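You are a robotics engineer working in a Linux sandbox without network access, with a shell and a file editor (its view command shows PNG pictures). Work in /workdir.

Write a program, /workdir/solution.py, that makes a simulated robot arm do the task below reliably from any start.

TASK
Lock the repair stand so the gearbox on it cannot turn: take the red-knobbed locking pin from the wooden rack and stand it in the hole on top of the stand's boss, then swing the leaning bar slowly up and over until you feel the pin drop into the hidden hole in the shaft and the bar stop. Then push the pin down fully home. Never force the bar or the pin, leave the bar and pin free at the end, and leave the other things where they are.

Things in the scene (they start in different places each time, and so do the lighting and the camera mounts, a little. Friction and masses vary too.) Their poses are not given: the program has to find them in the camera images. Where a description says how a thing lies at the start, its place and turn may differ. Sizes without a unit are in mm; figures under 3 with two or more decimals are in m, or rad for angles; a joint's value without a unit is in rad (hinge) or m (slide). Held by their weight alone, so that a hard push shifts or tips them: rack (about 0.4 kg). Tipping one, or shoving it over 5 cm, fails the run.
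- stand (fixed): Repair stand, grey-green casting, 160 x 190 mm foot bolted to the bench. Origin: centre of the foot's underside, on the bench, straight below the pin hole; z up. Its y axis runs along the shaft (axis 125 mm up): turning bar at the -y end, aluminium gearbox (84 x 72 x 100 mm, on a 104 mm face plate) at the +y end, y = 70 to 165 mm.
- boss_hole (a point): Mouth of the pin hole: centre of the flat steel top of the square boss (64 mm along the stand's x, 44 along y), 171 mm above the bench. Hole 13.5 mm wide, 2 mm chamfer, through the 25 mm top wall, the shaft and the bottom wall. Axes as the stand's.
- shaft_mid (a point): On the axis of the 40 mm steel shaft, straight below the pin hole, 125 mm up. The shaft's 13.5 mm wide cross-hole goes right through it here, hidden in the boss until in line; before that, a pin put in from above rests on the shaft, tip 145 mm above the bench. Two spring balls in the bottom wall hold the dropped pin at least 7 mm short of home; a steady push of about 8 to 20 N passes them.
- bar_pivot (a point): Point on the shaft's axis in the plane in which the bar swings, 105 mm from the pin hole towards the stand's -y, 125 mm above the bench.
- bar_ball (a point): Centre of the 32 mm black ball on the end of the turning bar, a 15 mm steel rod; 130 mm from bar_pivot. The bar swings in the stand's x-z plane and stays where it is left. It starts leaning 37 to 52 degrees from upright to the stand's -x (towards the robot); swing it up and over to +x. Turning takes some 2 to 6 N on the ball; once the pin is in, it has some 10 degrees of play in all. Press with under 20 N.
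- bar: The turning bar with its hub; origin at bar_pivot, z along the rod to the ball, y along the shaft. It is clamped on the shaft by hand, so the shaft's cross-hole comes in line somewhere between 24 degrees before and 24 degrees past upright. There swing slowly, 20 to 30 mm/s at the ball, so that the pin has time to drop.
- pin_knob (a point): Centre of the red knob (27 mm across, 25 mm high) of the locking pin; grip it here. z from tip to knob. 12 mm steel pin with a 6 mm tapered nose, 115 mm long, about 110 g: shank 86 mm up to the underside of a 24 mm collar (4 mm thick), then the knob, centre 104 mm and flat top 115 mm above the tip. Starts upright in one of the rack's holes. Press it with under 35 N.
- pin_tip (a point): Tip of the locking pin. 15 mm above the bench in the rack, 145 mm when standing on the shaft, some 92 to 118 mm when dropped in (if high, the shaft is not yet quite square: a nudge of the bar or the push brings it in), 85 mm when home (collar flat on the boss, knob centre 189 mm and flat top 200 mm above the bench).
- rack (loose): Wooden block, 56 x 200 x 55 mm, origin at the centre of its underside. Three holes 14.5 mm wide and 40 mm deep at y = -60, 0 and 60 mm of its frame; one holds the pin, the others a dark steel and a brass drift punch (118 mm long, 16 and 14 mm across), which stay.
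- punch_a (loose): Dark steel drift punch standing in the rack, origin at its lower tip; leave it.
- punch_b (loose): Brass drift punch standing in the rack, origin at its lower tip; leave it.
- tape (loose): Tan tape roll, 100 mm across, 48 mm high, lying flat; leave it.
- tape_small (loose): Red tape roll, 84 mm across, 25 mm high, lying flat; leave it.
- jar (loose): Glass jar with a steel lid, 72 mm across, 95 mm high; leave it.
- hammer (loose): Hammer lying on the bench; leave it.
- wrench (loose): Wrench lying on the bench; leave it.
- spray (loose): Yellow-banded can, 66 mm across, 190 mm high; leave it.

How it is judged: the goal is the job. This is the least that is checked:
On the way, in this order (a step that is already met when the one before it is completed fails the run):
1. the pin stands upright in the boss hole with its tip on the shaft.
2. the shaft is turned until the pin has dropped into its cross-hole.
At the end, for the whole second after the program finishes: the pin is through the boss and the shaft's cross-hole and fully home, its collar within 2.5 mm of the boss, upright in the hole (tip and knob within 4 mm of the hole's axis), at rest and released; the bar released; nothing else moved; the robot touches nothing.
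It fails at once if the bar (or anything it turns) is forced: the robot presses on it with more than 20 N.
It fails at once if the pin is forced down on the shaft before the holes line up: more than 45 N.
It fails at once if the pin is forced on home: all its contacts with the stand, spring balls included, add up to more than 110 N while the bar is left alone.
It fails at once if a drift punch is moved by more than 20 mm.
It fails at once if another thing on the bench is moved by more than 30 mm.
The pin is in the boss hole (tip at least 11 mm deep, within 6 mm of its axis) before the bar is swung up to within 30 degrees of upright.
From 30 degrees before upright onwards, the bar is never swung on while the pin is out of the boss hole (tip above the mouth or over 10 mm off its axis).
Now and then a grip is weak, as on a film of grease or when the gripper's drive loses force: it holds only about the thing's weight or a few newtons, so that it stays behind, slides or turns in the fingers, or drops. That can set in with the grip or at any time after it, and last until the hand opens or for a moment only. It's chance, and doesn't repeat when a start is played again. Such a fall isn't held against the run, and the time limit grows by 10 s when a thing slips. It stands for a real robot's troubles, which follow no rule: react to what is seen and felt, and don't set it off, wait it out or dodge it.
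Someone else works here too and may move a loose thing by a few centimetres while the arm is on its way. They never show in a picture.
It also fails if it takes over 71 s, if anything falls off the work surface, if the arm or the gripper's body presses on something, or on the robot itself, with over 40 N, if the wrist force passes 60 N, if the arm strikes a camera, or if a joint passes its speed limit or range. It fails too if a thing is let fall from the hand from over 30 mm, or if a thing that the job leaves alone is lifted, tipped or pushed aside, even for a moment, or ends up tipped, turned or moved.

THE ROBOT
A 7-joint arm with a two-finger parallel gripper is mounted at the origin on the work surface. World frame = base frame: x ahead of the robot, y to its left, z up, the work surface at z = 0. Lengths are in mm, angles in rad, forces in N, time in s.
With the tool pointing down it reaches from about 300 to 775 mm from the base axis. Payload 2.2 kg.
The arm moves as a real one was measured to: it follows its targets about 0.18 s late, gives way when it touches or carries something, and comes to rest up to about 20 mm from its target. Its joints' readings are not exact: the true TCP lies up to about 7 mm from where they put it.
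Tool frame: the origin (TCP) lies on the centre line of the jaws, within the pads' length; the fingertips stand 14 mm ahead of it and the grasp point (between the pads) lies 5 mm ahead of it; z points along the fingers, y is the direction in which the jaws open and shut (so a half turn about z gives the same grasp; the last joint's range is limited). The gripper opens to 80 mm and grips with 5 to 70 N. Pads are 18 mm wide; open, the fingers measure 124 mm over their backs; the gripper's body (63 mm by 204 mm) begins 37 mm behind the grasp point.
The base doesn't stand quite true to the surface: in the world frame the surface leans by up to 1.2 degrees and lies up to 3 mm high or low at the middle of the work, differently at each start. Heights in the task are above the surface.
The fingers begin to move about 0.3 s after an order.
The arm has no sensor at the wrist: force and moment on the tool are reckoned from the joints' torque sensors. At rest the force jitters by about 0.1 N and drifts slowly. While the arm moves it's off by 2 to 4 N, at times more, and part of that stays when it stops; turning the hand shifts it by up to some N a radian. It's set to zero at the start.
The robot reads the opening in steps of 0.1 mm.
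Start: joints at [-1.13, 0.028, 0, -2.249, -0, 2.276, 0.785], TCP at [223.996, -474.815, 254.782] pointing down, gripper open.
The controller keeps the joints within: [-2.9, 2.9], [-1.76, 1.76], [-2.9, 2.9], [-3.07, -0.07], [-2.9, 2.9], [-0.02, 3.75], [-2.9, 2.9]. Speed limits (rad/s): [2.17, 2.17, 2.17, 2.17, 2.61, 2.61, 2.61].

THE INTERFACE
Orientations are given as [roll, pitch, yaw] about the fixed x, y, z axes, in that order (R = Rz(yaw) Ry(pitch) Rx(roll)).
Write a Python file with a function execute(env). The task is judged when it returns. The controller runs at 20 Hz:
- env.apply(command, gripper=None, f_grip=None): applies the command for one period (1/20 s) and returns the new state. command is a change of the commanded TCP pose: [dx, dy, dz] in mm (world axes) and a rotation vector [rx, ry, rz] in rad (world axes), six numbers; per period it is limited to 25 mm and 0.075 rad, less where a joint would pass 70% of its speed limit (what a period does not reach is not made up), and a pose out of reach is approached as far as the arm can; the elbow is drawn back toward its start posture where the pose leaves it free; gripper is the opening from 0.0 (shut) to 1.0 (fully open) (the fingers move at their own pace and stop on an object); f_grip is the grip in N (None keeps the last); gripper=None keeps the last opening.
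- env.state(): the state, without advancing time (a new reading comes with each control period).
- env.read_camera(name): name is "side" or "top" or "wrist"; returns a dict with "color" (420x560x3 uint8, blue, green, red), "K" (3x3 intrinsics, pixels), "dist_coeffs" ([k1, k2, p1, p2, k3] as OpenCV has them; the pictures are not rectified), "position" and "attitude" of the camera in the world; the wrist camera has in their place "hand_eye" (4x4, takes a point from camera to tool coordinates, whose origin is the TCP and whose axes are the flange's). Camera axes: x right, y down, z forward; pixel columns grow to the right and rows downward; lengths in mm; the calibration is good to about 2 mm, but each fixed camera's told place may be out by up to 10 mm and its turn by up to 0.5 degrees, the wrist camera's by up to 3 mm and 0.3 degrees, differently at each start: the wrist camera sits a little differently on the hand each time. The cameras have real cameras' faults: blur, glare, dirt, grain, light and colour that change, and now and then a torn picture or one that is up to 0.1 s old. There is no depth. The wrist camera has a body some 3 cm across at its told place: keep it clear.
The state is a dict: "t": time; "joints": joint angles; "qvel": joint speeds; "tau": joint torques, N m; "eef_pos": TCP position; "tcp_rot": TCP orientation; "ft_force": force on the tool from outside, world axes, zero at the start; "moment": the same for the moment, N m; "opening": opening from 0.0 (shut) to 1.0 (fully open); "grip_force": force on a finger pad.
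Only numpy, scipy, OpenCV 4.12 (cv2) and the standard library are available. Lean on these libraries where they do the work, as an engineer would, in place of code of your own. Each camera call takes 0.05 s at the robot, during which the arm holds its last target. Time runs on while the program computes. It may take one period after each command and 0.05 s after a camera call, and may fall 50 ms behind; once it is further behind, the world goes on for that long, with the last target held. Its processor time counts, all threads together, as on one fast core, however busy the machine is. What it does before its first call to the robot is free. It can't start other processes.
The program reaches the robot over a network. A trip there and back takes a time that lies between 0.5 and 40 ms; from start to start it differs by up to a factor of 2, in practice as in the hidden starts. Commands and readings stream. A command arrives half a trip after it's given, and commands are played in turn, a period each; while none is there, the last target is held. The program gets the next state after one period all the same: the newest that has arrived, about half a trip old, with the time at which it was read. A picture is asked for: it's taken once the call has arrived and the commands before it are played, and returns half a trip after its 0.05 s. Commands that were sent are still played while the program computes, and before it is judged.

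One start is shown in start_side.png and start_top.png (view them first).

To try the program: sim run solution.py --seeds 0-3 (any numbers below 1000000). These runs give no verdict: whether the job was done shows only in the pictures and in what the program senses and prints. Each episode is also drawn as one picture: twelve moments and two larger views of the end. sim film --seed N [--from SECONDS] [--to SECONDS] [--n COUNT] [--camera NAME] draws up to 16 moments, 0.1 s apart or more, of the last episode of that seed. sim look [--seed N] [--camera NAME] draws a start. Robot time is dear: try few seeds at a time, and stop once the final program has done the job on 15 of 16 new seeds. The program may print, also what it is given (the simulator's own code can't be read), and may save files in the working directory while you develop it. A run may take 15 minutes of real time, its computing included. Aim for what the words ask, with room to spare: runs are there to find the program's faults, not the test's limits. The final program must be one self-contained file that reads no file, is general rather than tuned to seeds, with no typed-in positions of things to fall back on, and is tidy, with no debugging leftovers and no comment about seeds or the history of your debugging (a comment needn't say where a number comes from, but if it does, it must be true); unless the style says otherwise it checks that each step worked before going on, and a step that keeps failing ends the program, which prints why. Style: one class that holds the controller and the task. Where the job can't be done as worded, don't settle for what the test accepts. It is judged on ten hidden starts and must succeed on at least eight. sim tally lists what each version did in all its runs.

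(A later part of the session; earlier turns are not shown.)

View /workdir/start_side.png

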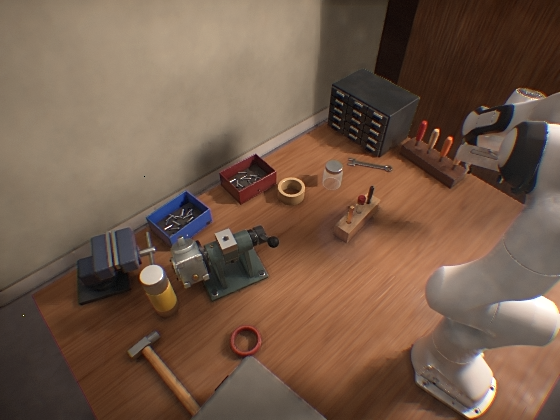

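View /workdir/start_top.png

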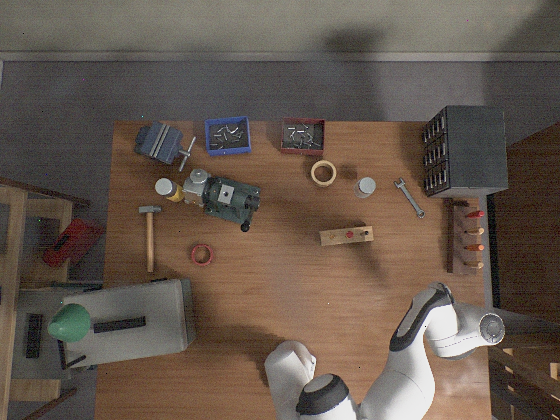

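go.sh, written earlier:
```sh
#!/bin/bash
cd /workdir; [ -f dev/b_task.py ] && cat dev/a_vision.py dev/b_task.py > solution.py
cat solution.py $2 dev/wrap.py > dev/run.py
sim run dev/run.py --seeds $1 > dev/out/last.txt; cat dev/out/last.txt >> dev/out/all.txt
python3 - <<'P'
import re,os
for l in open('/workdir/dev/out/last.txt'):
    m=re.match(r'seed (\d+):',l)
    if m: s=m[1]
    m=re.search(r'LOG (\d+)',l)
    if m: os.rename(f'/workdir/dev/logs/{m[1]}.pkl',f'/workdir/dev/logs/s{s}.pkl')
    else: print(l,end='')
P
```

```bash
cd /workdir/dev; cat a_vision.py; cat go.sh exp2.py wrap.py
```

```bash
cd /workdir/dev; cat -n b_task.py | head -420
```

```bash
cd /workdir/dev; cat -n b_task.py | tail -n +421; cat util.py show.py
```

```text
"""Lock the repair stand: stand the pin in the boss, swing the bar until the pin drops, push it home.

The fixed cameras give rough places; the wrist camera measures each part just before it is touched.
Lengths are in mm, angles in rad, forces in N.
"""
from types import SimpleNamespace

import cv2
import numpy as np
from scipy.optimize import least_squares
from scipy.spatial.transform import Rotation as Rot

cv2.setNumThreads(1)

DT = 0.05
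UP = np.array([0.0, 0.0, 1.0])
WORK_CENTRE, WORK_HALF = np.array([470.0, 0.0, 0.0]), (360.0, 700.0)  # the bench in front of the arm
CARRY_Z = 365.0  # TCP height at which a hanging pin clears the bar

# The parts.
BOSS_Z, BOSS_HALF, HOLE_R = 171.0, (32.0, 22.0), 8.4
PIVOT = np.array([0.0, -105.0, -46.0])  # from the hole's mouth, in the stand's axes
BAR, BALL_R = 130.0, 16.0
PIN, KNOB_TOP, KNOB_R, SHANK_R = 104.0, 11.0, 13.5, 6.0  # tip and flat top from the knob's centre
KNOB_RINGS = ((11.0, 11.0), (8.0, 13.0), (0.0, 13.0), (-13.0, 10.5))  # height over the centre, radius
RACK_HALF, RACK_Z = (100.0, 28.0), 55.0
TIP_IN_RACK, TIP_ON_SHAFT, TIP_DROPPED, TIP_HOME = 15.0, 145.0, 118.0, 85.0

# The hand, in the tool frame.
GRASP = np.array([0.0, 0.0, 5.0])
FINGERTIP, BODY_HALF = 14.0, (32.0, 102.0)
FULL_OPENING, CLEAR_OPENING = 80.0, 56.0
FIRM_GRIP, LIGHT_GRIP = 40.0, 5.0
PAD_EDGE = np.array([6.4, 40.0, 10.8])  # the corner of an open pad that the wrist camera sees outermost

# The arm: link geometry (a, d, alpha), and an approximate model of its stiffness and joint friction (SI units).
LINKS = ((0, 333, 0), (0, 0, -90), (0, 316, 90), (82.5, 0, 90), (-82.5, 384, -90), (0, 0, 90), (88, 0, 90))
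FLANGE_TO_TCP = 205.6
YAW_ROOM = 1.8  # the last joint lets the hand's yaw lie this far below the arm's bearing
JOINT_SPEED = np.array([2.17, 2.17, 2.17, 2.17, 2.61, 2.61, 2.61])
JOINT_STIFFNESS = np.diag([40.0, 30, 50, 25, 35, 25, 10])
TOOL_STIFFNESS = np.diag([350.0, 350, 350, 20, 20, 20])
JOINT_FRICTION = np.array([0.6, 0.75, 0.6, 0.75, 0.52, 0.43, 0.3])


# ---------------------------------------------------------------- geometry

def unit(v):
    return v / np.linalg.norm(v, axis=-1, keepdims=True)


def heading(angle):
    return np.stack([np.cos(angle), np.sin(angle), np.zeros_like(angle)], -1)


def pointing_down(yaw):
    return Rot.from_euler("xyz", [np.pi, 0.0, yaw])


def in_reach(places):
    radius = np.linalg.norm(places[..., :2], axis=-1)
    return (radius > 280) & (radius < 790)


def ball_at(hole, yaw, angle):
    """Centre of the ball with the bar at `angle` from upright."""
    return hole + Rot.from_euler("z", yaw).apply(PIVOT + BAR * np.array([np.sin(angle), 0.0, np.cos(angle)]))


def jacobian(joints):
    """Geometric Jacobian of the TCP, in m and rad."""
    R, p, axes, origins = np.eye(3), np.zeros(3), [], []
    for (a, d, alpha), q in zip(LINKS, joints):
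        p = p + a * R[:, 0]
        R = R @ Rot.from_euler("XZ", [np.radians(alpha), q]).as_matrix()
        p = p + d * R[:, 2]
        axes.append(R[:, 2])
        origins.append(p)
    arms = (p + FLANGE_TO_TCP * R[:, 2] - np.array(origins)) / 1000
    return np.hstack([np.cross(axes, arms), axes]).T


def twist(p, R, p0, R0):
    """The step from pose (p0, R0) to (p, R), in m and rad."""
    return np.r_[(p - p0) / 1000, (R * R0.inv()).as_rotvec()]


def shifted(p, R, step):
    return p + 1000 * step[:3], Rot.from_rotvec(step[3:]) * R


def project(view, points):
    q = (points - view.p) @ view.R @ view.K.T
    return q[..., :2] / q[..., 2:]


def plan(view, image, centre, half, step):
    """`image` as seen from straight above on the level plane through `centre`, with each cell's place."""
    nx, ny = (2 * int(h / step) + 1 for h in half)
    corner = centre - step * np.array([nx // 2, ny // 2, 0])
    H = view.K @ view.R.T @ np.column_stack([[step, 0, 0], [0, step, 0], corner - view.p])
    flat = cv2.warpPerspective(image, H, (nx, ny), flags=cv2.INTER_LINEAR | cv2.WARP_INVERSE_MAP,
                               borderMode=cv2.BORDER_REPLICATE)
    return flat, corner + step * np.dstack([*np.meshgrid(np.arange(nx), np.arange(ny)), np.zeros((ny, nx))])


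# ---------------------------------------------------------------- pictures

def blur(image, sigma):
    return cv2.GaussianBlur(image, (0, 0), sigma)


def sample(image, pixels):
    return cv2.remap(image, pixels.astype(np.float32), None, cv2.INTER_LINEAR, borderMode=cv2.BORDER_REPLICATE)


def peak(score):
    return np.unravel_index(np.argmax(score), score.shape)


def redness(view):
    """High on red, about zero on wood, brass and grey, whatever the exposure."""
    b, g, r = cv2.split(view.image)
    return (r - g - np.abs(g - b)) / (r + g + b + 40)


def red_spots(view, centre, half, step):
    """Plan of how far each place stands out as a knob-sized red spot."""
    flat, places = plan(view, redness(view), centre + 3 * UP, half, step)
    flat = blur(flat, 4.5 / step)
    r = round(2 * KNOB_R / step)
    ring = cv2.circle(np.zeros((2 * r + 1, 2 * r + 1), np.uint8), (r, r), r, 1)
    return flat - cv2.dilate(flat, ring), places - 3 * UP


def boss_match(view, centre, half, step, yaws):
    """Correlation with the boss's bright top and dark hole, for each yaw and place."""
    flat, places = plan(view, view.image[..., 0].copy(), centre, half, step)
    n = int(42 / step)
    cells = step * np.dstack(np.meshgrid(np.arange(-n, n + 1), np.arange(-n, n + 1)))
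    scores = []
    for yaw in yaws:
        local = np.abs(cells @ Rot.from_euler("z", yaw).as_matrix()[:2, :2])
        radius = np.linalg.norm(cells, axis=-1)
        template = blur((local < BOSS_HALF).all(-1) - 1.5 * (radius < HOLE_R), 1.0).astype(np.float32)
        scores.append(np.pad(cv2.matchTemplate(flat, template, cv2.TM_CCOEFF_NORMED), n))
    return np.array(scores), places


def fit_outline(image, outline, guess, spread, reaches):
    """Fit the parameters of `outline` (pixels, outward normals) to where `image` falls off outward.

    Returns the parameters and the share of the outline that lies on an edge.
    """
    x = guess = np.asarray(guess, float)
    for reach in reaches:
        pixels, normals = outline(x)
        along = np.arange(-reach - 1, reach + 1.1, 0.25)
        profiles = sample(image, pixels[:, None] + along[:, None] * normals[:, None])
        fall = profiles[:, :-8] - profiles[:, 8:]
        edges = pixels + along[4 + fall.argmax(1), None] * normals
        weight = np.clip(fall.max(1) / max(np.median(fall.max(1)), 1e-6), 0, 1)

        def misfit(y):
            return np.r_[weight * ((outline(y)[0] - edges) * normals).sum(1), (y - guess) / spread]

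        x = least_squares(misfit, x, loss="cauchy", f_scale=max(1.0, reach / 4), x_scale=spread, max_nfev=6).x
    off = np.abs(((outline(x)[0] - edges) * normals).sum(1))
    return x, np.mean((off < 1.5) & (weight > 0.3))


def with_normals(view, points, tangents, outward):
    """Pixels and image normals of edge points, each given with its tangent and an outward direction."""
    pixels = project(view, points)
    normals = unit(project(view, points + tangents) - pixels)[:, ::-1] * [1, -1]
    side = ((project(view, points + outward) - pixels) * normals).sum(1, keepdims=True)
    return pixels, normals * np.sign(side)


def fit_knob(view, guess, spread, axis=UP, reaches=(10, 4, 2)):
    """Centre of the knob from its red silhouette; `axis` runs from the pin's tip to the knob."""
    a = unit(np.cross(axis, [0.6, 0.8, 0.1]))
    turn = np.linspace(0, 2 * np.pi, 48, endpoint=False)
    circle = np.outer(np.cos(turn), a) + np.outer(np.sin(turn), np.cross(axis, a))
    shape = np.vstack([h * axis + r * circle for h, r in KNOB_RINGS])
    normals = heading(turn)[:, :2]
    rim = shape[(project(view, guess + shape) @ normals.T).argmax(0)]
    dull_rim = 0.8 * normals  # the glossy knob mirrors its surroundings at the very edge
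    return fit_outline(redness(view), lambda x: (project(view, x + rim) - dull_rim, normals), guess, spread, reaches)


def shank_direction(views, knob, most):
    """Direction from the held knob to the tip, in the tool frame, turned by at most `most` degrees in the jaws.

    The shank is a mirror and shows against some backgrounds only, so several pictures vote.
    """
    trials = np.radians([(a, b) for a in np.arange(-most, most + 0.1, 0.5) for b in np.arange(-2, 2.1, 0.5)])
    axes = Rot.from_euler("yx", trials).apply(UP)[:, None]
    beside = unit(np.cross(axes, knob - views[0].p))
    turn = np.linspace(0.3, np.pi - 0.3, 12)[:, None]
    shoulder = PIN - 6.5  # seen from the camera, the nose hides behind the shank's end
    end_out = np.cos(turn) * beside + np.sin(turn) * np.cross(axes, beside)
    out = np.concatenate([end_out, np.repeat(beside, 6, 1), np.repeat(-beside, 6, 1)], 1)
    along = np.r_[np.full(12, shoulder), np.tile(np.linspace(45, shoulder, 6), 2)][:, None]
    inner, outer = (project(views[0], knob + along * axes + (SHANK_R + d) * out) for d in (-0.9, 0.9))
    votes = []
    for view in views:
        shade = np.log(view.image + 15)
        edge = np.tanh(np.linalg.norm(sample(shade, outer) - sample(shade, inner), axis=-1) / 0.25)
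        votes.append(np.sqrt(edge[:, :12].mean(1) * edge[:, 12:].mean(1)))
    score = np.mean(np.log(np.array(votes) + 0.1), axis=0) - 0.15 * np.tanh(np.linalg.norm(trials, axis=1) / 0.1)
    return axes[score.argmax(), 0]


def fit_boss(view, hole, yaw):
    """Mouth of the hole and the stand's yaw, from the edges of the boss's top and of the hole.

    The short sides and the hole are chamfered, and a chamfer may look bright or dark, so their
    edges are left some freedom; the distance comes mainly from the two sharp long sides.
    """
    parts, groups = [], []
    for k, (half_out, half_along) in enumerate([(BOSS_HALF[0] - 1, BOSS_HALF[1]), BOSS_HALF[::-1]] * 2):
        out, tangent = heading(k * np.pi / 2), heading((k + 1) * np.pi / 2)
        for s in np.linspace(-0.85, 0.85, 14):
            parts.append((half_out * out + s * half_along * tangent, tangent, out))
            groups.append((k == 0, k == 2, False))
    for turn in np.linspace(0, 2 * np.pi, 12, endpoint=False):
        parts.append((HOLE_R * heading(turn), heading(turn + np.pi / 2), -heading(turn)))
        groups.append((False, False, True))
    parts, groups, grey = np.array(parts).swapaxes(0, 1), np.array(groups), view.image.mean(-1)
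    burnt_out = np.mean(sample(grey, project(view, hole + 16 * parts[2])[None]) > 248)

    def outline(x):
        points, tangents, outward = parts @ Rot.from_euler("z", x[3]).as_matrix().T
        pixels, normals = with_normals(view, x[:3] + points + (groups @ x[4:7])[:, None] * outward, tangents, outward)
        return pixels + x[7] * normals, normals  # glare makes the bright top bleed outward

    spread = np.array([20, 20, 8, 0.3, 0.5, 0.5, 0.3, 1.0])
    x, share = fit_outline(grey, outline, [*hole, yaw, 0, 0, 0, 0.3 + 0.5 * burnt_out], spread, (6, 3, 2))
    return x[:3], x[3], share


def lying_direction(view, knob):
    """Direction from the knob to the tip of a pin that lies on the bench."""
    angles = np.radians(np.arange(0, 360, 1.5))
    along = np.linspace(24, 94, 15)[:, None]
    axis = knob + along * (heading(angles)[:, None] - 0.08 * UP)
    beside = heading(angles + np.pi / 2)[:, None]
    shade = np.log(view.image + 15)
    left, right, *shank = (sample(shade, project(view, axis + d * beside)) for d in (-9, 9, -3, 0, 3))
    contrast = [np.mean([np.linalg.norm(s - bench, axis=-1) for s in shank], axis=0) for bench in (left, right)]
    return heading(angles[np.tanh(np.minimum(*contrast) / 0.6).mean(1).argmax()])


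def sphere_rim(view, centres, radius):
    """Points round the outline of a sphere at each of `centres`."""
    turn = np.linspace(0, 2 * np.pi, 40, endpoint=False)[:, None]
    rays = unit(centres - view.p)[..., None, :]
    a = unit(np.cross(rays, view.R[:, 0]))
    return centres[..., None, :] + radius * (np.cos(turn) * a + np.sin(turn) * np.cross(rays, a))


def red_contrast(view, centres):
    """How much redder than its surroundings a knob at each of `centres` would be."""
    red = redness(view)
    inner, outer = (sample(red, project(view, sphere_rim(view, centres, r))).mean(1) for r in (8, 19))
    return inner - outer


def fit_bar(view, hole, yaw, angles):
    """The bar's angle and the stand's yaw from the black ball, sought at `angles` along its arc."""
    trials = [(a, yaw + d) for a in angles for d in np.radians([-4, -2, 0, 2, 4])]
    centres = np.array([ball_at(hole, y, a) for a, y in trials])
    shade = np.log(view.image[..., 2] + 15)
    inner, outer = (sample(shade, project(view, sphere_rim(view, centres, BALL_R + d))) for d in (-3, 3))
    start = trials[np.argmax(np.clip(outer - inner, -0.4, 0.4).mean(1))]

    def outline(x):
        centre = ball_at(hole + x[2] * UP, x[1], x[0])
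        pixels = project(view, sphere_rim(view, centre, BALL_R))
        return pixels, unit(pixels - pixels.mean(0))

    x, share = fit_outline(-view.image[..., 2], outline, [*start, 0], np.array([0.1, 0.05, 1.5]), (9, 4, 2))
    return x[0], x[1], share


def find_rack(view, knob):
    """Direction of the rack's long side, and how far along it the rack's middle lies from `knob`."""
    s = np.linspace(-0.9, 0.9, 19)
    half = np.r_[RACK_HALF, 1]
    edge = half * ([(x, y, 0) for x in s for y in (-1, 1)] + [(x, y, 0) for x in (-1, 1) for y in s[::3]])
    out = np.sign(edge) * (np.abs(edge) == half)
    shade = np.log(view.image[..., 1] + 15)

    def score(trial):
        turn = Rot.from_euler("z", trial[0])
        inner, outer = (project(view, np.r_[knob[:2], RACK_Z] + turn.apply(edge + (trial[1], 0, 0) + d * out))
                        for d in (-6, 6))
        return np.tanh(5 * (sample(shade, inner[None]) - sample(shade, outer[None]))).mean()

    return max(((angle, slot) for angle in np.radians(np.arange(0, 180, 5)) for slot in (-60, 0, 60)), key=score)


def mount_error(view):
    """How far the wrist camera sits from its told place, judged by the open pads (`view` in the tool frame)."""
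    parts = []
    for side in (-1, 1):
        for s in np.linspace(0.1, 0.9, 8):
            parts.append(([PAD_EDGE[0], side * (40 + 9 * s), PAD_EDGE[2]], [0, 1, 0], [1, 0, 0]))
            parts.append(([PAD_EDGE[0] - 10 * s, side * PAD_EDGE[1], PAD_EDGE[2]], [1, 0, 0], [0, -side, 0]))
    points, *directions = np.array(parts, float).swapaxes(0, 1)
    normals = with_normals(view, points, *directions)[1]
    errors = np.stack(np.meshgrid(*[np.arange(-5, 5.1, 0.5)] * 3), -1).reshape(-1, 3)
    pixels = project(view, points - errors[:, None])
    shade = np.log(view.image[..., 2] + 15)
    score = np.tanh(sample(shade, pixels + 1.5 * normals) - sample(shade, pixels - 1.5 * normals)).mean(1)
    return errors[score.argmax()]
#!/bin/bash
cd /workdir; [ -f dev/b_task.py ] && cat dev/a_vision.py dev/b_task.py > solution.py
cat solution.py $2 dev/wrap.py > dev/run.py
sim run dev/run.py --seeds $1 > dev/out/last.txt; cat dev/out/last.txt >> dev/out/all.txt
python3 - <<'P'
import re,os
for l in open('/workdir/dev/out/last.txt'):
    m=re.match(r'seed (\d+):',l)
    if m: s=m[1]
    m=re.search(r'LOG (\d+)',l)
    if m: os.rename(f'/workdir/dev/logs/{m[1]}.pkl',f'/workdir/dev/logs/s{s}.pkl')
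    else: print(l,end='')
P

_step=StandLocker.step
def _s(self,*a):
    n=self.__dict__.setdefault('n',0)
    if n or (self.p[2]>250 and 24<self.gap<27 and self.opening==0):
        self.n+=1
        N=[2,18,24,30][int(self.hole[0]/3+self.hole[1]/3)%4] if n==0 else self.N
        self.N=N
        if N<=n<N+5:
            self.opening=31
            if n==N:self.say(f'FORCED DROP {self.p}')
        elif n==N+9: self.opening=0
    _step(self,*a)
StandLocker.step=_s

_execute=execute
def execute(env):
    import pickle,time,os
    np.set_printoptions(precision=1,suppress=True)
    class E:
        log=[];pics=[]
        def state(s): return env.state()
        def apply(s,*a,**k):
            r=env.apply(*a,**k);s.log.append((L[0].goal[0],L[0].expected[0],L[0].command[0],L[0].goal[1].as_rotvec(),r));return r
        def read_camera(s,n):
            r=env.read_camera(n);s.pics.append((n,r,env.state(),L[0].mount));return r
    L=[];e=E();init=StandLocker.__init__
    def i2(self,*a): L.append(self);init(self,*a)
    StandLocker.__init__=i2
    try: _execute(e)
    finally:
        name='%d'%(time.time()*100%1e8);print('LOG',name)
        pickle.dump((e.log,e.pics),open('/workdir/dev/logs/%s.pkl'%name,'wb'))
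```

```text
     1	
     2	
     3	class StandLocker:
     4	    """The arm's controller and the steps of the job."""
     5	
     6	    def __init__(self, env):
     7	        self.env = env
     8	        self.state = env.state()
     9	        self.goal = self.expected = self.command = (self.p, self.R)
    10	        self.pending = [self.goal] * 3  # goals the arm has not begun to follow yet
    11	        self.slide = np.zeros(7)  # which way each joint's friction is being made up for, -1 to 1
    12	        self.trim = np.zeros(6)
    13	        self.forces = [self.state["ft_force"]]
    14	        self.opening, self.grip = FULL_OPENING, FIRM_GRIP
    15	        self.mount = np.zeros(3)
    16	        self.maps = {}
    17	        self.park = self.goal  # out of the fixed cameras' way
    18	        self.first_top = self.knob = self.rack = self.hole = self.stand_yaw = self.bar_angle = None
    19	
    20	    def say(self, text):
    21	        print(f"{self.state['t']:5.1f} s  {text}")
    22	
    23	    # ------------------------------------------------------------ controller
    24	
    25	    @property
    26	    def p(self):
    27	        return np.asarray(self.state["eef_pos"], float)
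    28	
    29	    @property
    30	    def R(self):
    31	        return Rot.from_euler("xyz", self.state["tcp_rot"])
    32	
    33	    @property
    34	    def gap(self):
    35	        return self.state["opening"] * FULL_OPENING
    36	
    37	    def force(self, periods=2):
    38	        return np.mean(self.forces[-periods:], axis=0)
    39	
    40	    def expect(self, goal):
    41	        """Advance by one period the pose that a free, frictionless arm would have."""
    42	        self.pending.append(goal)
    43	        self.expected = shifted(*self.expected, 0.55 * twist(*self.pending.pop(0), *self.expected))
    44	
    45	    def step(self, p, R, press=0.0):
    46	        """One period toward pose (p, R), pressing down with about `press`.
    47	
    48	        The arm is soft and its joints stick, so the target is led by what friction will hold back.
    49	        """
    50	        J = jacobian(self.state["joints"])
    51	        error = twist(*self.expected, self.p, self.R)
    52	        self.expect((p, R))
    53	        to_joints = np.linalg.pinv(J, 0.01)
    54	        wanted = to_joints @ (twist(p, R, *self.goal) + 0.14 * error)
    55	        wanted -= 0.03 * self.state["joints"][2] * (np.eye(7) - to_joints @ J)[2]  # the elbow drifts back by itself
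    56	        self.slide = np.clip(self.slide + wanted / 0.004, -1, 1)
    57	        cap = np.repeat([0.004, 0.015], 3)
    58	        self.trim = np.clip(self.trim + 0.06 * np.clip(error, -cap, cap), -8 * cap, 8 * cap)
    59	        torque = JOINT_FRICTION * self.slide - press * J[2]
    60	        lead = J @ np.linalg.solve(JOINT_STIFFNESS + J.T @ TOOL_STIFFNESS @ J, torque)
    61	        change = twist(*shifted(p, R, lead + self.trim + 0.45 * error), *self.command)
    62	        change /= max(1.0, np.linalg.norm(change[:3]) / 0.024, np.linalg.norm(change[3:]) / 0.07,
    63	                      np.max(np.abs(to_joints @ change) / (0.5 * JOINT_SPEED * DT)))
    64	        self.goal, self.command = (p, R), shifted(*self.command, change)
    65	        self.state = self.env.apply(np.r_[1000 * change[:3], change[3:]], self.opening / FULL_OPENING, self.grip)
    66	        self.forces.append(self.state["ft_force"])
    67	
    68	    def wait(self, seconds):
    69	        for _ in range(round(seconds / DT)):
    70	            self.step(*self.goal)
    71	
    72	    def settle(self, tolerance=1.5, limit=1.2):
    73	        """Hold the goal until the arm rests at it; returns how far off it is."""
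    74	        for _ in range(round(limit / DT)):
    75	            before = self.p
    76	            self.step(*self.goal)
    77	            off = np.linalg.norm(self.p - self.goal[0])
    78	            if off < tolerance and np.linalg.norm(self.p - before) < 0.25:
    79	                break
    80	        return off
    81	
    82	    def move(self, p, R=None, speed=220.0, stop=None):
    83	        """Move smoothly along a line; False if `stop()` cut the move short."""
    84	        start = self.goal
    85	        way = twist(p, start[1] if R is None else R, *start)
    86	        length = 1000 * np.linalg.norm(way[:3])
    87	        seconds = max(length / speed, np.sqrt(length / 160), np.linalg.norm(way[3:]) / 0.85, 0.2)
    88	        for u in np.linspace(0, 1, round(seconds / DT) + 1)[1:]:
    89	            self.step(*shifted(*start, way * u * u * (3 - 2 * u)))
    90	            if stop and stop():
    91	                return False
    92	        return True
    93	
    94	    def approach(self, p, R=None, speed=220.0):
    95	        """Move like `move`, but draw back and give up if the hand meets something."""
    96	        rest, trim, start = self.force(4), self.trim.copy(), self.goal
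    97	        if self.move(p, R, speed, lambda: np.linalg.norm(self.force(3) - rest) > 11):
    98	            return True
    99	        self.say("the hand met something on its way")
   100	        self.relax(trim)
   101	        self.move(*start)
   102	        return False
   103	
   104	    def rise(self, z):
   105	        self.move(np.r_[self.goal[0][:2], max(z, self.goal[0][2])])
   106	
   107	    def aim(self, pose):
   108	        self.goal = self.expected = pose
   109	        self.pending = [pose] * len(self.pending)
   110	
   111	    def relax(self, trim):
   112	        """Stop leaning on what was met: aim where the arm is, with the trim it had when free."""
   113	        self.aim((self.p, self.goal[1]))
   114	        self.trim = trim.copy()
   115	        self.slide[:] = 0
   116	        self.wait(0.2)
   117	
   118	    def lower(self, depth, speed=25.0, limit=5.0):
   119	        """Go straight down by at most `depth`; True if something was met."""
   120	        rest, trim, (start, R) = self.force(4), self.trim.copy(), self.goal
   121	        for way in np.arange(0, depth + 0.3 * speed, speed * DT):
   122	            self.step(start - min(way, depth) * UP, R)
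   123	            if (self.force() - rest)[2] > limit and self.p[2] - self.expected[0][2] > 1.5:
   124	                self.relax(trim)
   125	                return True
   126	        return False
   127	
   128	    def set_gap(self, opening):
   129	        """Move the fingers and wait until they have stopped."""
   130	        self.opening = opening
   131	        self.wait(0.45)
   132	        for _ in range(30):
   133	            before = self.gap
   134	            self.wait(DT)
   135	            if abs(self.gap - before) < 0.2:
   136	                break
   137	
   138	    def hand_yaw(self, yaw, place):
   139	        """The yaw nearest to `yaw` that the last joint allows at `place`."""
   140	        return max(yaw, np.arctan2(place[1], place[0]) - YAW_ROOM)
   141	
   142	    # ------------------------------------------------------------ cameras
   143	
   144	    def look(self, name="wrist", in_tool=False):
   145	        """A rectified, smoothed picture with its camera's pose in the world (or in the tool frame)."""
   146	        shot = self.env.read_camera(name)
   147	        self.state = self.env.state()
   148	        self.expect(self.goal)
   149	        K = np.asarray(shot["K"], float)
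   150	        if name not in self.maps:
   151	            self.maps[name] = cv2.initUndistortRectifyMap(K, np.asarray(shot["dist_coeffs"], float), None, K,
   152	                                                          shot["color"].shape[1::-1], cv2.CV_16SC2)
   153	        image = cv2.remap(cv2.medianBlur(shot["color"], 3), *self.maps[name], cv2.INTER_LINEAR)
   154	        if name == "wrist":
   155	            hand_eye = np.asarray(shot["hand_eye"], float)
   156	            R, p = hand_eye[:3, :3], hand_eye[:3, 3] + self.mount
   157	            if not in_tool:
   158	                R, p = self.R.as_matrix() @ R, self.p + self.R.apply(p)
   159	        else:
   160	            R, p = Rot.from_euler("xyz", shot["attitude"]).as_matrix(), np.asarray(shot["position"], float)
   161	        return SimpleNamespace(image=blur(image.astype(np.float32), 0.8), K=K, R=R, p=p)
   162	
   163	    def agreed(self, measure, tolerance):
   164	        """The mean of the first two results of `measure()` that agree, or None; a picture may be torn or stale."""
   165	        results = []
   166	        for _ in range(5):
   167	            result = measure()
   168	            if result is None:
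   169	                continue
   170	            for other in results:
   171	                if np.all(np.abs(result - other) < tolerance):
   172	                    return (result + other) / 2
   173	            results.append(result)
   174	        return None
   175	
   176	    def survey(self):
   177	        """Calibrate the wrist camera on the pads; find the stand, the pin and the rack roughly."""
   178	        self.mount = np.median([mount_error(self.look(in_tool=True)) for _ in range(3)], axis=0)
   179	        top, side = self.steady_look("top"), self.steady_look("side")
   180	        centre, yaws = WORK_CENTRE + BOSS_Z * UP, np.radians(np.arange(-48, 49, 8))
   181	        scores, places = boss_match(top, centre, WORK_HALF, 3.0, yaws)
   182	        backing = cv2.dilate(boss_match(side, centre, WORK_HALF, 3.0, yaws)[0].max(0), np.ones((11, 11)))
   183	        _, g, r = cv2.split(plan(top, top.image, centre, WORK_HALF, 3.0)[0])
   184	        casting = blur((g - r) / (g + r + 20), 12)
   185	        best = peak((scores + 0.5 * backing + 0.6 * casting / np.ptp(casting)) * in_reach(places))
   186	        self.hole, self.stand_yaw = places[best[1:]], yaws[best[0]]
   187	
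   188	        centre = WORK_CENTRE + (TIP_IN_RACK + PIN) * UP
   189	        spots, places = red_spots(top, centre, WORK_HALF, 3.0)
   190	        backing = cv2.dilate(red_spots(side, centre, WORK_HALF, 3.0)[0], np.ones((13, 13)))
   191	        self.knob = places[peak(spots.clip(0) * (backing.clip(0) + 0.01) * in_reach(places))]
   192	        self.rack, self.first_top = find_rack(top, self.knob), top
   193	        self.say(f"boss near {self.hole[:2].round()}, pin near {self.knob[:2].round()}")
   194	
   195	    def steady_look(self, name):
   196	        """The median of three pictures from a fixed camera."""
   197	        views = [self.look(name) for _ in range(3)]
   198	        views[0].image = np.median([view.image for view in views], axis=0)
   199	        return views[0]
   200	
   201	    def see_knob(self, guess, half, axis=UP):
   202	        """The knob's centre as the wrist camera sees it within `half` of `guess`, or None."""
   203	        def measure():
   204	            view = self.look()
   205	            spots, places = red_spots(view, guess, (half, half), 2.0)
   206	            knob = places[peak(spots)]
   207	            for _ in range(2):
   208	                knob, share = fit_knob(view, knob, np.array([20.0, 20.0, 4.0]), axis)
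   209	            self.say(f"knob {knob} {spots.max():.2f} {share:.2f}")  #DBG
   210	            return knob if spots.max() > 0.03 and share > 0.45 and abs(knob[2] - guess[2]) < 25 else None
   211	
   212	        return self.agreed(measure, (2.5, 2.5, 6))
   213	
   214	    def see_held_knob(self):
   215	        """Centre of the knob between the pads, in the tool frame, or None."""
   216	        def measure():
   217	            view = self.look(in_tool=True)
   218	            fits = [fit_knob(view, GRASP + dz * UP, np.array([3.0, 1.0, 3.0]), -UP, (14, 5, 2)) for dz in (0, -6, 7)]
   219	            knob, share = max(fits, key=lambda fit: fit[1])
   220	            self.say(f"held {knob} {share:.2f} {red_contrast(view, knob[None])[0]:.2f}")  #DBG
   221	            if share < 0.4 or red_contrast(view, knob[None])[0] < 0.03:
   222	                return None
   223	            return knob + 3.0 * unit(knob - view.p)  # against the dark pads the knob looks a little too near
   224	
   225	        return self.agreed(measure, 3.0)
   226	
   227	    def see_boss(self):
   228	        """Measure the hole and the stand's yaw with the wrist camera."""
   229	        def measure():
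   230	            view = self.look()
   231	            yaws = self.stand_yaw + np.radians(np.arange(-12, 13, 4))
   232	            scores, places = boss_match(view, self.hole, (75, 75), 1.5, yaws)
   233	            best = peak(scores)
   234	            hole, yaw, share = fit_boss(view, places[best[1:]], yaws[best[0]])
   235	            self.say(f"boss {hole} {np.degrees(yaw):.1f} {scores.max():.2f} {share:.2f}")  #DBG
   236	            return np.r_[hole, yaw] if share > 0.45 and scores.max() > 0.35 else None
   237	
   238	        seen = self.agreed(measure, (2, 2, 5, 0.04))
   239	        if seen is None:
   240	            raise RuntimeError("the boss cannot be made out")
   241	        self.hole, self.stand_yaw = seen[:3], seen[3]
   242	
   243	    def see_tip_height(self):
   244	        """Height over the bench of the tip of the pin in the boss, judged by its knob; None if it is not there."""
   245	        heights = np.arange(TIP_HOME - 6, TIP_ON_SHAFT + 16, 2.0)
   246	        centres = self.hole + (heights[:, None] + PIN - BOSS_Z) * UP
   247	
   248	        def measure():
   249	            view = self.look()
   250	            contrast = red_contrast(view, centres)
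   251	            knob, share = fit_knob(view, centres[contrast.argmax()], np.array([3.0, 3.0, 20.0]), UP, (14, 5, 2))
   252	            self.say(f"in boss {knob - self.hole} {heights[contrast.argmax()]} {share:.2f} {contrast.max():.2f}")  #DBG
   253	            if share < 0.35 or contrast.max() < 0.03 or np.linalg.norm((knob - self.hole)[:2]) > 17:
   254	                return None
   255	            return (heights[contrast.argmax()] + knob[2] - self.hole[2] + BOSS_Z - PIN) / 2
   256	
   257	        return self.agreed(measure, 6.0)
   258	
   259	    def see_bar(self, first, last):
   260	        """Measure the bar's angle, sought between `first` and `last` degrees, and with it the stand's yaw."""
   261	        def measure():
   262	            *pose, share = fit_bar(self.look(), self.hole, self.stand_yaw, np.radians(np.arange(first, last, 1.5)))
   263	            self.say(f"bar {np.degrees(pose)} {share:.2f}")  #DBG
   264	            return np.array(pose) if share > 0.45 else None
   265	
   266	        seen = self.agreed(measure, 0.03)
   267	        if seen is None:
   268	            raise RuntimeError("the bar's ball cannot be made out")
   269	        self.bar_angle, self.stand_yaw = seen
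   270	
   271	    # ------------------------------------------------------------ fetching the pin
   272	
   273	    def dropped(self):
   274	        return self.gap < 20
   275	
   276	    def at_stand(self):
   277	        """The hand's attitude over the stand: camera toward the bar's end, where it sees boss and ball."""
   278	        return pointing_down(self.hand_yaw(self.stand_yaw - 1.35, self.hole))
   279	
   280	    def at_bar(self):
   281	        """The hand's attitude for bar and push: jaws along the stand's x, the last joint in mid range."""
   282	        return pointing_down(self.stand_yaw + np.pi / 2)
   283	
   284	    def take_from_rack(self):
   285	        """Draw the pin out of the rack by its knob; False if it is no longer there."""
   286	        across = self.rack[0] - np.pi
   287	        yaw = np.clip(self.stand_yaw - np.pi / 2, across - 0.45, across + 0.45)
   288	        self.opening = CLEAR_OPENING
   289	        self.move(self.knob + 110 * UP, pointing_down(self.hand_yaw(yaw, self.knob)))
   290	        self.settle(4)
   291	        for _ in range(8):
   292	            seen = self.see_knob(self.knob, 80)
   293	            if seen is None:
   294	                return False
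   295	            self.knob, over = seen, seen + 45 * UP
   296	            if np.linalg.norm(self.p - over) < 8 and self.grasp_knob() and self.draw_out():
   297	                return True
   298	            self.move(over)
   299	            self.settle()
   300	        raise RuntimeError("the pin cannot be drawn out of the rack")
   301	
   302	    def grasp_knob(self):
   303	        if not self.approach(self.knob + GRASP, speed=60):
   304	            return False
   305	        self.settle(1.0)
   306	        knob = self.see_held_knob()
   307	        if knob is None or np.any(np.abs(knob - GRASP)[:2] > (11, 5)):
   308	            self.say("the knob is not between the pads")
   309	            self.rise(self.knob[2] + 45)
   310	            return False
   311	        self.set_gap(0.0)
   312	        return True
   313	
   314	    def draw_out(self):
   315	        """Lift the gripped pin clear of the rack; if the grip fails, leave the pin in its hole."""
   316	        start = self.goal[0]
   317	        if not self.move(start + 55 * UP, speed=50,
   318	                         stop=lambda: self.dropped() or self.state["grip_force"] < 0.5 * FIRM_GRIP):
   319	            self.say("the grip is weak")
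   320	            self.wait(0.2)
   321	            self.lower(self.goal[0][2] - start[2], 30)
   322	            if self.dropped() or self.p[2] < start[2] + 15:
   323	                self.set_gap(CLEAR_OPENING)
   324	                return False
   325	        self.move(np.r_[start[:2], CARRY_Z], stop=self.dropped)
   326	        return True
   327	
   328	    def hand_fits(self, knob, R):
   329	        """Whether the hand, down at the bench over `knob`, stays clear of the stand and the rack."""
   330	        outline = [(x, y, 0) for x in np.linspace(-1, 1, 5) * BODY_HALF[0] for y in np.linspace(-1, 1, 15) * BODY_HALF[1]]
   331	        points = knob + R.apply(outline + [(90, 18, 0), (60, 0, 0), (-50, 0, 0)])
   332	        boxes = ((self.hole, self.stand_yaw, (0, 22), (58, 145)),  # casting and gearbox
   333	                 (self.hole, self.stand_yaw, (-60, PIVOT[1]), (60, BALL_R)),  # bar
   334	                 (self.knob, self.rack[0], (self.rack[1], 0), RACK_HALF))
   335	        return not any((np.abs(Rot.from_euler("z", -yaw).apply(points - origin)[:, :2] - middle) < np.add(half, 5))
   336	                       .all(1).any() for origin, yaw, middle, half in boxes)
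   337	
   338	    def find_fallen_pin(self):
   339	        """The knob's place and the direction of the tip, with the hand high above them."""
   340	        self.opening = CLEAR_OPENING
   341	        self.rise(300)
   342	        self.move(np.r_[self.park[0][:2], 300], self.park[1], speed=280)
   343	        centre = WORK_CENTRE + KNOB_R * UP
   344	        spots, places = red_spots(self.steady_look("top"), centre, WORK_HALF, 3.0)
   345	        before = cv2.dilate(red_spots(self.first_top, centre, WORK_HALF, 3.0)[0].clip(0), np.ones((5, 5)))
   346	        fresh = (spots - 1.5 * before) * in_reach(places)
   347	        if fresh.max() < 0.03:
   348	            raise RuntimeError("the pin fell, and it is out of sight or out of reach")
   349	        knob = places[peak(fresh)]
   350	        self.move(np.r_[knob[:2], 290], pointing_down(np.arctan2(knob[1], knob[0]) - 0.3), speed=280)
   351	        self.settle(4)
   352	        view = self.look()
   353	        spots, places = red_spots(view, knob, (50, 50), 2.0)
   354	        return places[peak(spots)], lying_direction(view, places[peak(spots)])
   355	
   356	    def take_from_bench(self):
   357	        """Pick up the fallen pin and let it swing into line with the fingers; False if that went wrong."""
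   358	        knob, to_tip = self.find_fallen_pin()
   359	        self.say(f"the pin lies at {knob[:2].round()}")
   360	        bearing = np.arctan2(knob[1], knob[0])
   361	        yaws = (np.arctan2(to_tip[1], to_tip[0]) + np.array([0, 0.25, -0.25, 0.5, -0.5]) - bearing + YAW_ROOM) % np.pi
   362	        fitting = [R for R in map(pointing_down, yaws + bearing - YAW_ROOM) if self.hand_fits(knob, R)]
   363	        if not fitting:
   364	            raise RuntimeError("the pin fell where the hand has no room to pick it up")
   365	        R, self.opening = fitting[0], 48.0
   366	        self.move(np.r_[knob[:2], 260], R)
   367	        if not self.approach(knob + 65 * UP, speed=130):
   368	            raise RuntimeError("something is in the way of the fallen pin")
   369	        self.settle(3)
   370	        knob = self.see_knob(knob, 30, unit(0.08 * UP - to_tip))
   371	        if knob is None:
   372	            return False
   373	        to_tip = lying_direction(self.look(), knob)
   374	        if not self.approach(knob + 22 * UP - 3 * to_tip):
   375	            raise RuntimeError("something is in the way of the fallen pin")
   376	        self.settle()
   377	        self.lower(35)
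   378	        self.move(self.goal[0] + 3 * UP)
   379	        self.grip = LIGHT_GRIP
   380	        self.set_gap(0.0)
   381	        # Lightly held, the pin swings down until friction stops it, about half way; the hand then tilts to match.
   382	        side = np.sign(R.apply([1, 0, 0]) @ to_tip)
   383	        tilted = pointing_down(bearing - np.pi / 2) * Rot.from_euler("y", side * 0.85)
   384	        held = (self.move(self.goal[0] + 50 * UP + 15 * to_tip, speed=70, stop=self.dropped)
   385	                and self.move(np.r_[self.goal[0][:2], 300], stop=self.dropped)
   386	                and self.move(450 * heading(bearing) + CARRY_Z * UP, pointing_down(bearing - 1.0), stop=self.dropped)
   387	                and self.move(self.goal[0], tilted, stop=self.dropped))
   388	        self.wait(0.4)
   389	        self.grip = FIRM_GRIP
   390	        self.wait(0.4)
   391	        return held and not self.dropped()
   392	
   393	    # ------------------------------------------------------------ standing the pin in the boss
   394	
   395	    def carry(self):
   396	        """Bring the pin over the boss, with pictures of it against changing backgrounds; None if it was lost."""
   397	        views = []
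   398	
   399	        def watch():
   400	            if len(self.forces) % 9 == 0:
   401	                views.append(self.look(in_tool=True))
   402	            return self.dropped()
   403	
   404	        over = self.hole[:2] * min(1.0, 685 / np.linalg.norm(self.hole[:2]))  # the arm reaches less far high up
   405	        self.move(np.r_[over, CARRY_Z], self.at_stand(), stop=watch)
   406	        views.append(self.look(in_tool=True))
   407	        return None if self.dropped() else views
   408	
   409	    def stand_pin(self, most_turn):
   410	        """Lower the held pin into the boss until it stands on the shaft, and let go; ends early if it is lost."""
   411	        views = self.carry()
   412	        if views is None or not self.move(self.hole + (55 + PIN) * UP + GRASP, stop=self.dropped):
   413	            return
   414	        self.settle(3)
   415	        self.see_boss()
   416	        knob = self.see_held_knob()
   417	        if knob is None:
   418	            knob = GRASP
   419	        axis = shank_direction(views, knob, most_turn)
   420	        tip = knob + PIN * axis
```

```text
   421	        self.say(f"tip {tip} from {len(views)}")  #DBG
   422	        R = self.at_stand() * Rot.from_euler("y", -np.arctan2(axis[0], axis[2]))
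   423	        hover = 14.0
   424	        for offset in ((0, 0), (-4, 0), (4, 0), (0, 4), (0, -4), (-8, 0), (8, 0)):
   425	            aside = self.at_stand().apply([*offset, 0])
   426	            if not self.move(self.hole + hover * UP + aside - R.apply(tip), R, speed=55, stop=self.dropped):
   427	                return
   428	            self.settle(1.0, 0.8)
   429	            met = self.lower(hover + 38, 28, limit=7.0)
   430	            depth = (self.hole - self.p - self.R.apply(tip))[2]
   431	            self.say(f"met {met} depth {depth:.1f} at {self.p}")  #DBG
   432	            if self.dropped():
   433	                return
   434	            now = self.see_held_knob()
   435	            slid = 0.0 if now is None or abs(now[2] - knob[2]) < 6 else now[2] - knob[2]
   436	            if depth + slid > 14:
   437	                if met and not slid and abs(depth - (BOSS_Z - TIP_ON_SHAFT)) < 12:
   438	                    self.hole[2] += BOSS_Z - TIP_ON_SHAFT - depth  # the touch tells the height best
   439	                self.set_gap(CLEAR_OPENING)
   440	                return
   441	            self.say("the tip missed the hole")
   442	            knob, tip = knob + slid * axis, tip + slid * axis
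   443	            hover = max(-depth - slid, -4) + 7
   444	            self.move(self.goal[0] + (depth + slid + hover) * UP)
   445	        raise RuntimeError("the pin does not go into the hole")
   446	
   447	    def inspect(self):
   448	        """Go to where the wrist camera sees the boss, the pin and the ball."""
   449	        self.rise(self.hole[2] + 115)
   450	        self.move(self.hole + Rot.from_euler("z", self.stand_yaw).apply([0, -45, 140]), self.at_stand())
   451	        self.settle(3)
   452	
   453	    def place_pin(self):
   454	        """Get the pin to stand on the shaft, fetching it again whenever it is lost on the way."""
   455	        in_rack = True
   456	        for _ in range(4):
   457	            if in_rack and self.take_from_rack():
   458	                self.stand_pin(most_turn=12)
   459	            elif self.take_from_bench():
   460	                self.stand_pin(most_turn=40)
   461	            lost, self.opening = self.dropped(), CLEAR_OPENING
   462	            in_rack = np.linalg.norm((self.p - self.knob)[:2]) < 20
   463	            if lost:
   464	                self.say("the pin slipped out of the hand")
   465	                self.wait(0.5)
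   466	            if np.linalg.norm((self.p - self.hole)[:2]) < 90:
   467	                self.inspect()
   468	                if lost:
   469	                    self.see_boss()
   470	                height = self.see_tip_height()
   471	                if height is not None:
   472	                    self.say(f"the pin stands in the boss, tip about {height:.0f} mm above the bench")
   473	                    return
   474	        raise RuntimeError("the pin keeps getting lost")
   475	
   476	    # ------------------------------------------------------------ swinging the bar
   477	
   478	    def swing_pose(self, angle, side):
   479	        """Hand pose with the ball at `angle` between the open jaws, against the pad on `side` (0: neither)."""
   480	        ball = ball_at(self.hole, self.stand_yaw, angle)
   481	        # The hand leans back to face the rising ball, and to keep the elbow bent far out.
   482	        leans = np.array([0.0, -0.42 * angle, (np.linalg.norm(ball[:2]) - 715) / FLANGE_TO_TCP])
   483	        lean = 0.05 * np.logaddexp.reduce(leans / 0.05)
   484	        R = Rot.from_rotvec(-lean * heading(self.stand_yaw + np.pi / 2)) * self.at_bar()
   485	        return ball + R.apply([0, side * (CLEAR_OPENING / 2 - BALL_R), -3.0]), R
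   486	
   487	    def swing(self, end):
   488	        """Push the ball along its arc with one pad toward the angle `end`; True if the bar stopped on the way."""
   489	        angle, way = self.bar_angle, np.sign(end - self.bar_angle)
   490	        self.opening = CLEAR_OPENING
   491	        p, R = self.swing_pose(angle, 0)
   492	        above = p + R.apply([0, 0, -45])
   493	        self.move(np.r_[above[:2], self.goal[0][2]], self.at_bar())
   494	        self.move(above, R)
   495	        if not (self.approach(p) and self.settle(2, 2.5) < 5):
   496	            raise RuntimeError("the jaws do not pass over the bar's ball")
   497	        self.look()  #DBG
   498	        rest, trim = self.force(4), self.trim.copy()
   499	        self.move(*self.swing_pose(angle, way))
   500	        history, stopped = [], False
   501	        while way * (end - angle) > 0 and not stopped:
   502	            angle += way * (45 if angle < np.radians(-31) else 24) * DT / BAR
   503	            self.step(*self.swing_pose(angle, way))
   504	            ahead = way * Rot.from_euler("z", self.stand_yaw).apply([np.cos(angle), 0, -np.sin(angle)])
   505	            force = self.force(3) - rest
   506	            history.append((-force @ ahead, (self.expected[0] - self.p) @ ahead))
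   507	            load, lag = history[-1] - np.median(history[-36:-6], axis=0) if len(history) > 20 else (0, 0)
   508	            stopped = (load > 3.5 and lag > 2.5) or np.linalg.norm(force) > 13
   509	        self.say(f"stop at {np.degrees(angle):.1f} load {load:.1f} lag {lag:.1f} {np.array(history[-1])} max {np.max(np.array(history[:-12] or history), 0)}")  #DBG
   510	        self.bar_angle = angle + (self.p - self.goal[0]) @ ahead * way / BAR if stopped else angle
   511	        self.relax(trim)
   512	        self.move(self.p + self.R.apply([0, -way * 10, 0]))
   513	        self.rise(self.hole[2] + 125)
   514	        return stopped
   515	
   516	    def over_pin(self):
   517	        self.opening = 0.0
   518	        self.move(self.hole + 120 * UP, self.at_bar())
   519	        self.settle(3)
   520	
   521	    def line_up_holes(self):
   522	        """Swing the bar until it stops and the pin is seen to have dropped; returns the tip's height and the way."""
   523	        end = np.radians(34)
   524	        for _ in range(4):
   525	            stopped = self.swing(end)
   526	            self.over_pin()
   527	            height = self.see_tip_height()
   528	            if height is None:
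   529	                raise RuntimeError("the pin is no longer seen in the boss")
   530	            if height < (TIP_ON_SHAFT + TIP_DROPPED) / 2:
   531	                self.say(f"the pin dropped with the bar at {np.degrees(self.bar_angle):.0f} degrees")
   532	                return height, np.sign(end)
   533	            self.say("the pin has not dropped yet")
   534	            if not stopped:  # either the pin was too slow or the pad lost the ball
   535	                self.move(self.hole + Rot.from_euler("z", self.stand_yaw).apply([-18, -120, 150]))
   536	                self.settle(3)
   537	                self.see_bar(-58, 42)
   538	                end = -end if self.bar_angle / end > 0.85 else end
   539	        raise RuntimeError("the pin does not drop into the shaft")
   540	
   541	    # ------------------------------------------------------------ pushing the pin home
   542	
   543	    def push(self, height, most):
   544	        """Press on the knob with the shut fingers, with up to `most`; returns the tip's height, and if it is home."""
   545	        above_tip = self.hole[2] - BOSS_Z + PIN + KNOB_TOP + FINGERTIP  # the TCP's z on the knob, less the tip's height
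   546	        if not self.approach(np.r_[self.hole[:2], above_tip + height + 14], speed=90):
   547	            raise RuntimeError("the fingers cannot get onto the knob")
   548	        self.settle(1.0, 0.8)
   549	        rest, trim = self.force(4), self.trim.copy()
   550	        if not self.lower(height + 14 - TIP_HOME + 10):
   551	            raise RuntimeError("the knob is not under the fingers")
   552	        place, R = self.goal
   553	        for press in np.arange(4, 45, 0.6):
   554	            self.aim((np.r_[place[:2], self.p[2]], R))
   555	            self.step(*self.goal, press)
   556	            felt = (self.force(3) - rest)[2]
   557	            if max((felt + press) / 2, felt - 3) > most:  # either figure alone can be several newtons off
   558	                break
   559	        height, travel = self.p[2] - above_tip, place[2] - self.p[2]
   560	        self.say(f"pressed {press:.1f} travel {place[2] - self.p[2]:.1f} {self.p} height {height:.1f}")  #DBG
   561	        self.relax(trim)
   562	        self.rise(self.hole[2] + 120)
   563	        # The height is good to a few mm; a short run under load, from the spring balls to the stop, is as telling.
   564	        return height, height < TIP_HOME + (8 if 6 < travel < 13 else 4)
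   565	
   566	    def run(self):
   567	        self.survey()
   568	        self.place_pin()
   569	        self.see_bar(-58, -30)
   570	        height, way = self.line_up_holes()
   571	        height, home = self.push(height, 25)
   572	        if not home:
   573	            self.say("the pin is short of home; easing the bar back to the middle of its play")
   574	            self.swing(self.bar_angle - way * np.radians(5))
   575	            self.over_pin()
   576	            height, home = self.push(height, 29)
   577	        if not home:
   578	            raise RuntimeError(f"the pin seems to stay {height - TIP_HOME:.0f} mm short of home")
   579	        self.settle(3)
   580	        self.look()  #DBG
   581	        self.say("the pin is home")
   582	
   583	
   584	def execute(env):
   585	    try:
   586	        StandLocker(env).run()
   587	    except RuntimeError as error:
   588	        print(f"stopped: {error}")
import pickle,glob,cv2,numpy as np,time
from types import SimpleNamespace
from scipy.spatial.transform import Rotation as Rot
np.set_printoptions(precision=2,suppress=True,linewidth=200)
def mk(shot,s=None,tool=False):
    K=np.array(shot['K']);im=cv2.GaussianBlur(cv2.undistort(cv2.medianBlur(shot['color'],3),K,np.array(shot['dist_coeffs'])).astype(np.float32),(0,0),0.8)
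    if 'hand_eye' in shot:
        E=np.array(shot['hand_eye'])
        if tool: return SimpleNamespace(image=im,K=K,R=E[:3,:3],p=E[:3,3])
        R=Rot.from_euler('xyz',s['tcp_rot']).as_matrix()
        return SimpleNamespace(image=im,K=K,R=R@E[:3,:3],p=s['eef_pos']+R@E[:3,3])
    return SimpleNamespace(image=im,K=K,R=Rot.from_euler('xyz',shot['attitude']).as_matrix(),p=np.array(shot['position']))
def views(seed,t0=0,t1=99,name='wrist',tool=False):
    log,pics=pickle.load(open(f'/workdir/dev/logs/s{seed}.pkl','rb'));out=[]
    for n,r,st,m in pics:
        if n==name and t0<=st['t']<=t1:
            r=dict(r)
            if n=='wrist': E=np.array(r['hand_eye']);E[:3,3]+=m;r['hand_eye']=E
            v=mk(r,st,tool);v.st=st;out.append(v)
    return out
def tile(v,c,h=60,z=4,px=None,g=1):
    c=np.clip(np.array(c).astype(int),h,[560-h,420-h]);im=(255*(cv2.resize(v.image[c[1]-h:c[1]+h,c[0]-h:c[0]+h],None,fx=z,fy=z,interpolation=cv2.INTER_CUBIC).clip(0,255)/255)**g).astype(np.uint8)
    if px is not None:
        for p in (px-c+h+.5)*z: cv2.circle(im,tuple(p.astype(int).tolist()),1,(0,255,0),-1)
    cv2.putText(im,'%.1f'%v.st['t'],(5,20),0,.6,(255,255,0),2)
    return im
def sheet(T,n=4):
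    T=list(T)
    while len(T)%n:T.append(T[0]*0)
    cv2.imwrite('/workdir/dev/w.png',np.vstack([np.hstack(T[i:i+n]) for i in range(0,len(T),n)]))
from util import *
import sys
T=[]
for s in sys.argv[1].split(','):
    log,pics=pickle.load(open(f'/workdir/dev/logs/s{s}.pkl','rb'))
    t0,t1=(float(sys.argv[2]),float(sys.argv[3])) if len(sys.argv)>2 else (1,99)
    for n,r,st,m in pics:
        if t0<=st['t']<=t1:
            im=r['color'].copy();cv2.putText(im,f"{s} {st['t']:.1f}",(5,20),0,.7,(0,255,0),2);T.append(im)
T=T[:20]
while len(T)%4:T.append(T[0]*0)
cv2.imwrite('/workdir/dev/w.png',cv2.resize(np.vstack([np.hstack(T[i:i+4]) for i in range(0,len(T),4)]),None,fx=.85,fy=.85,interpolation=cv2.INTER_AREA))
```

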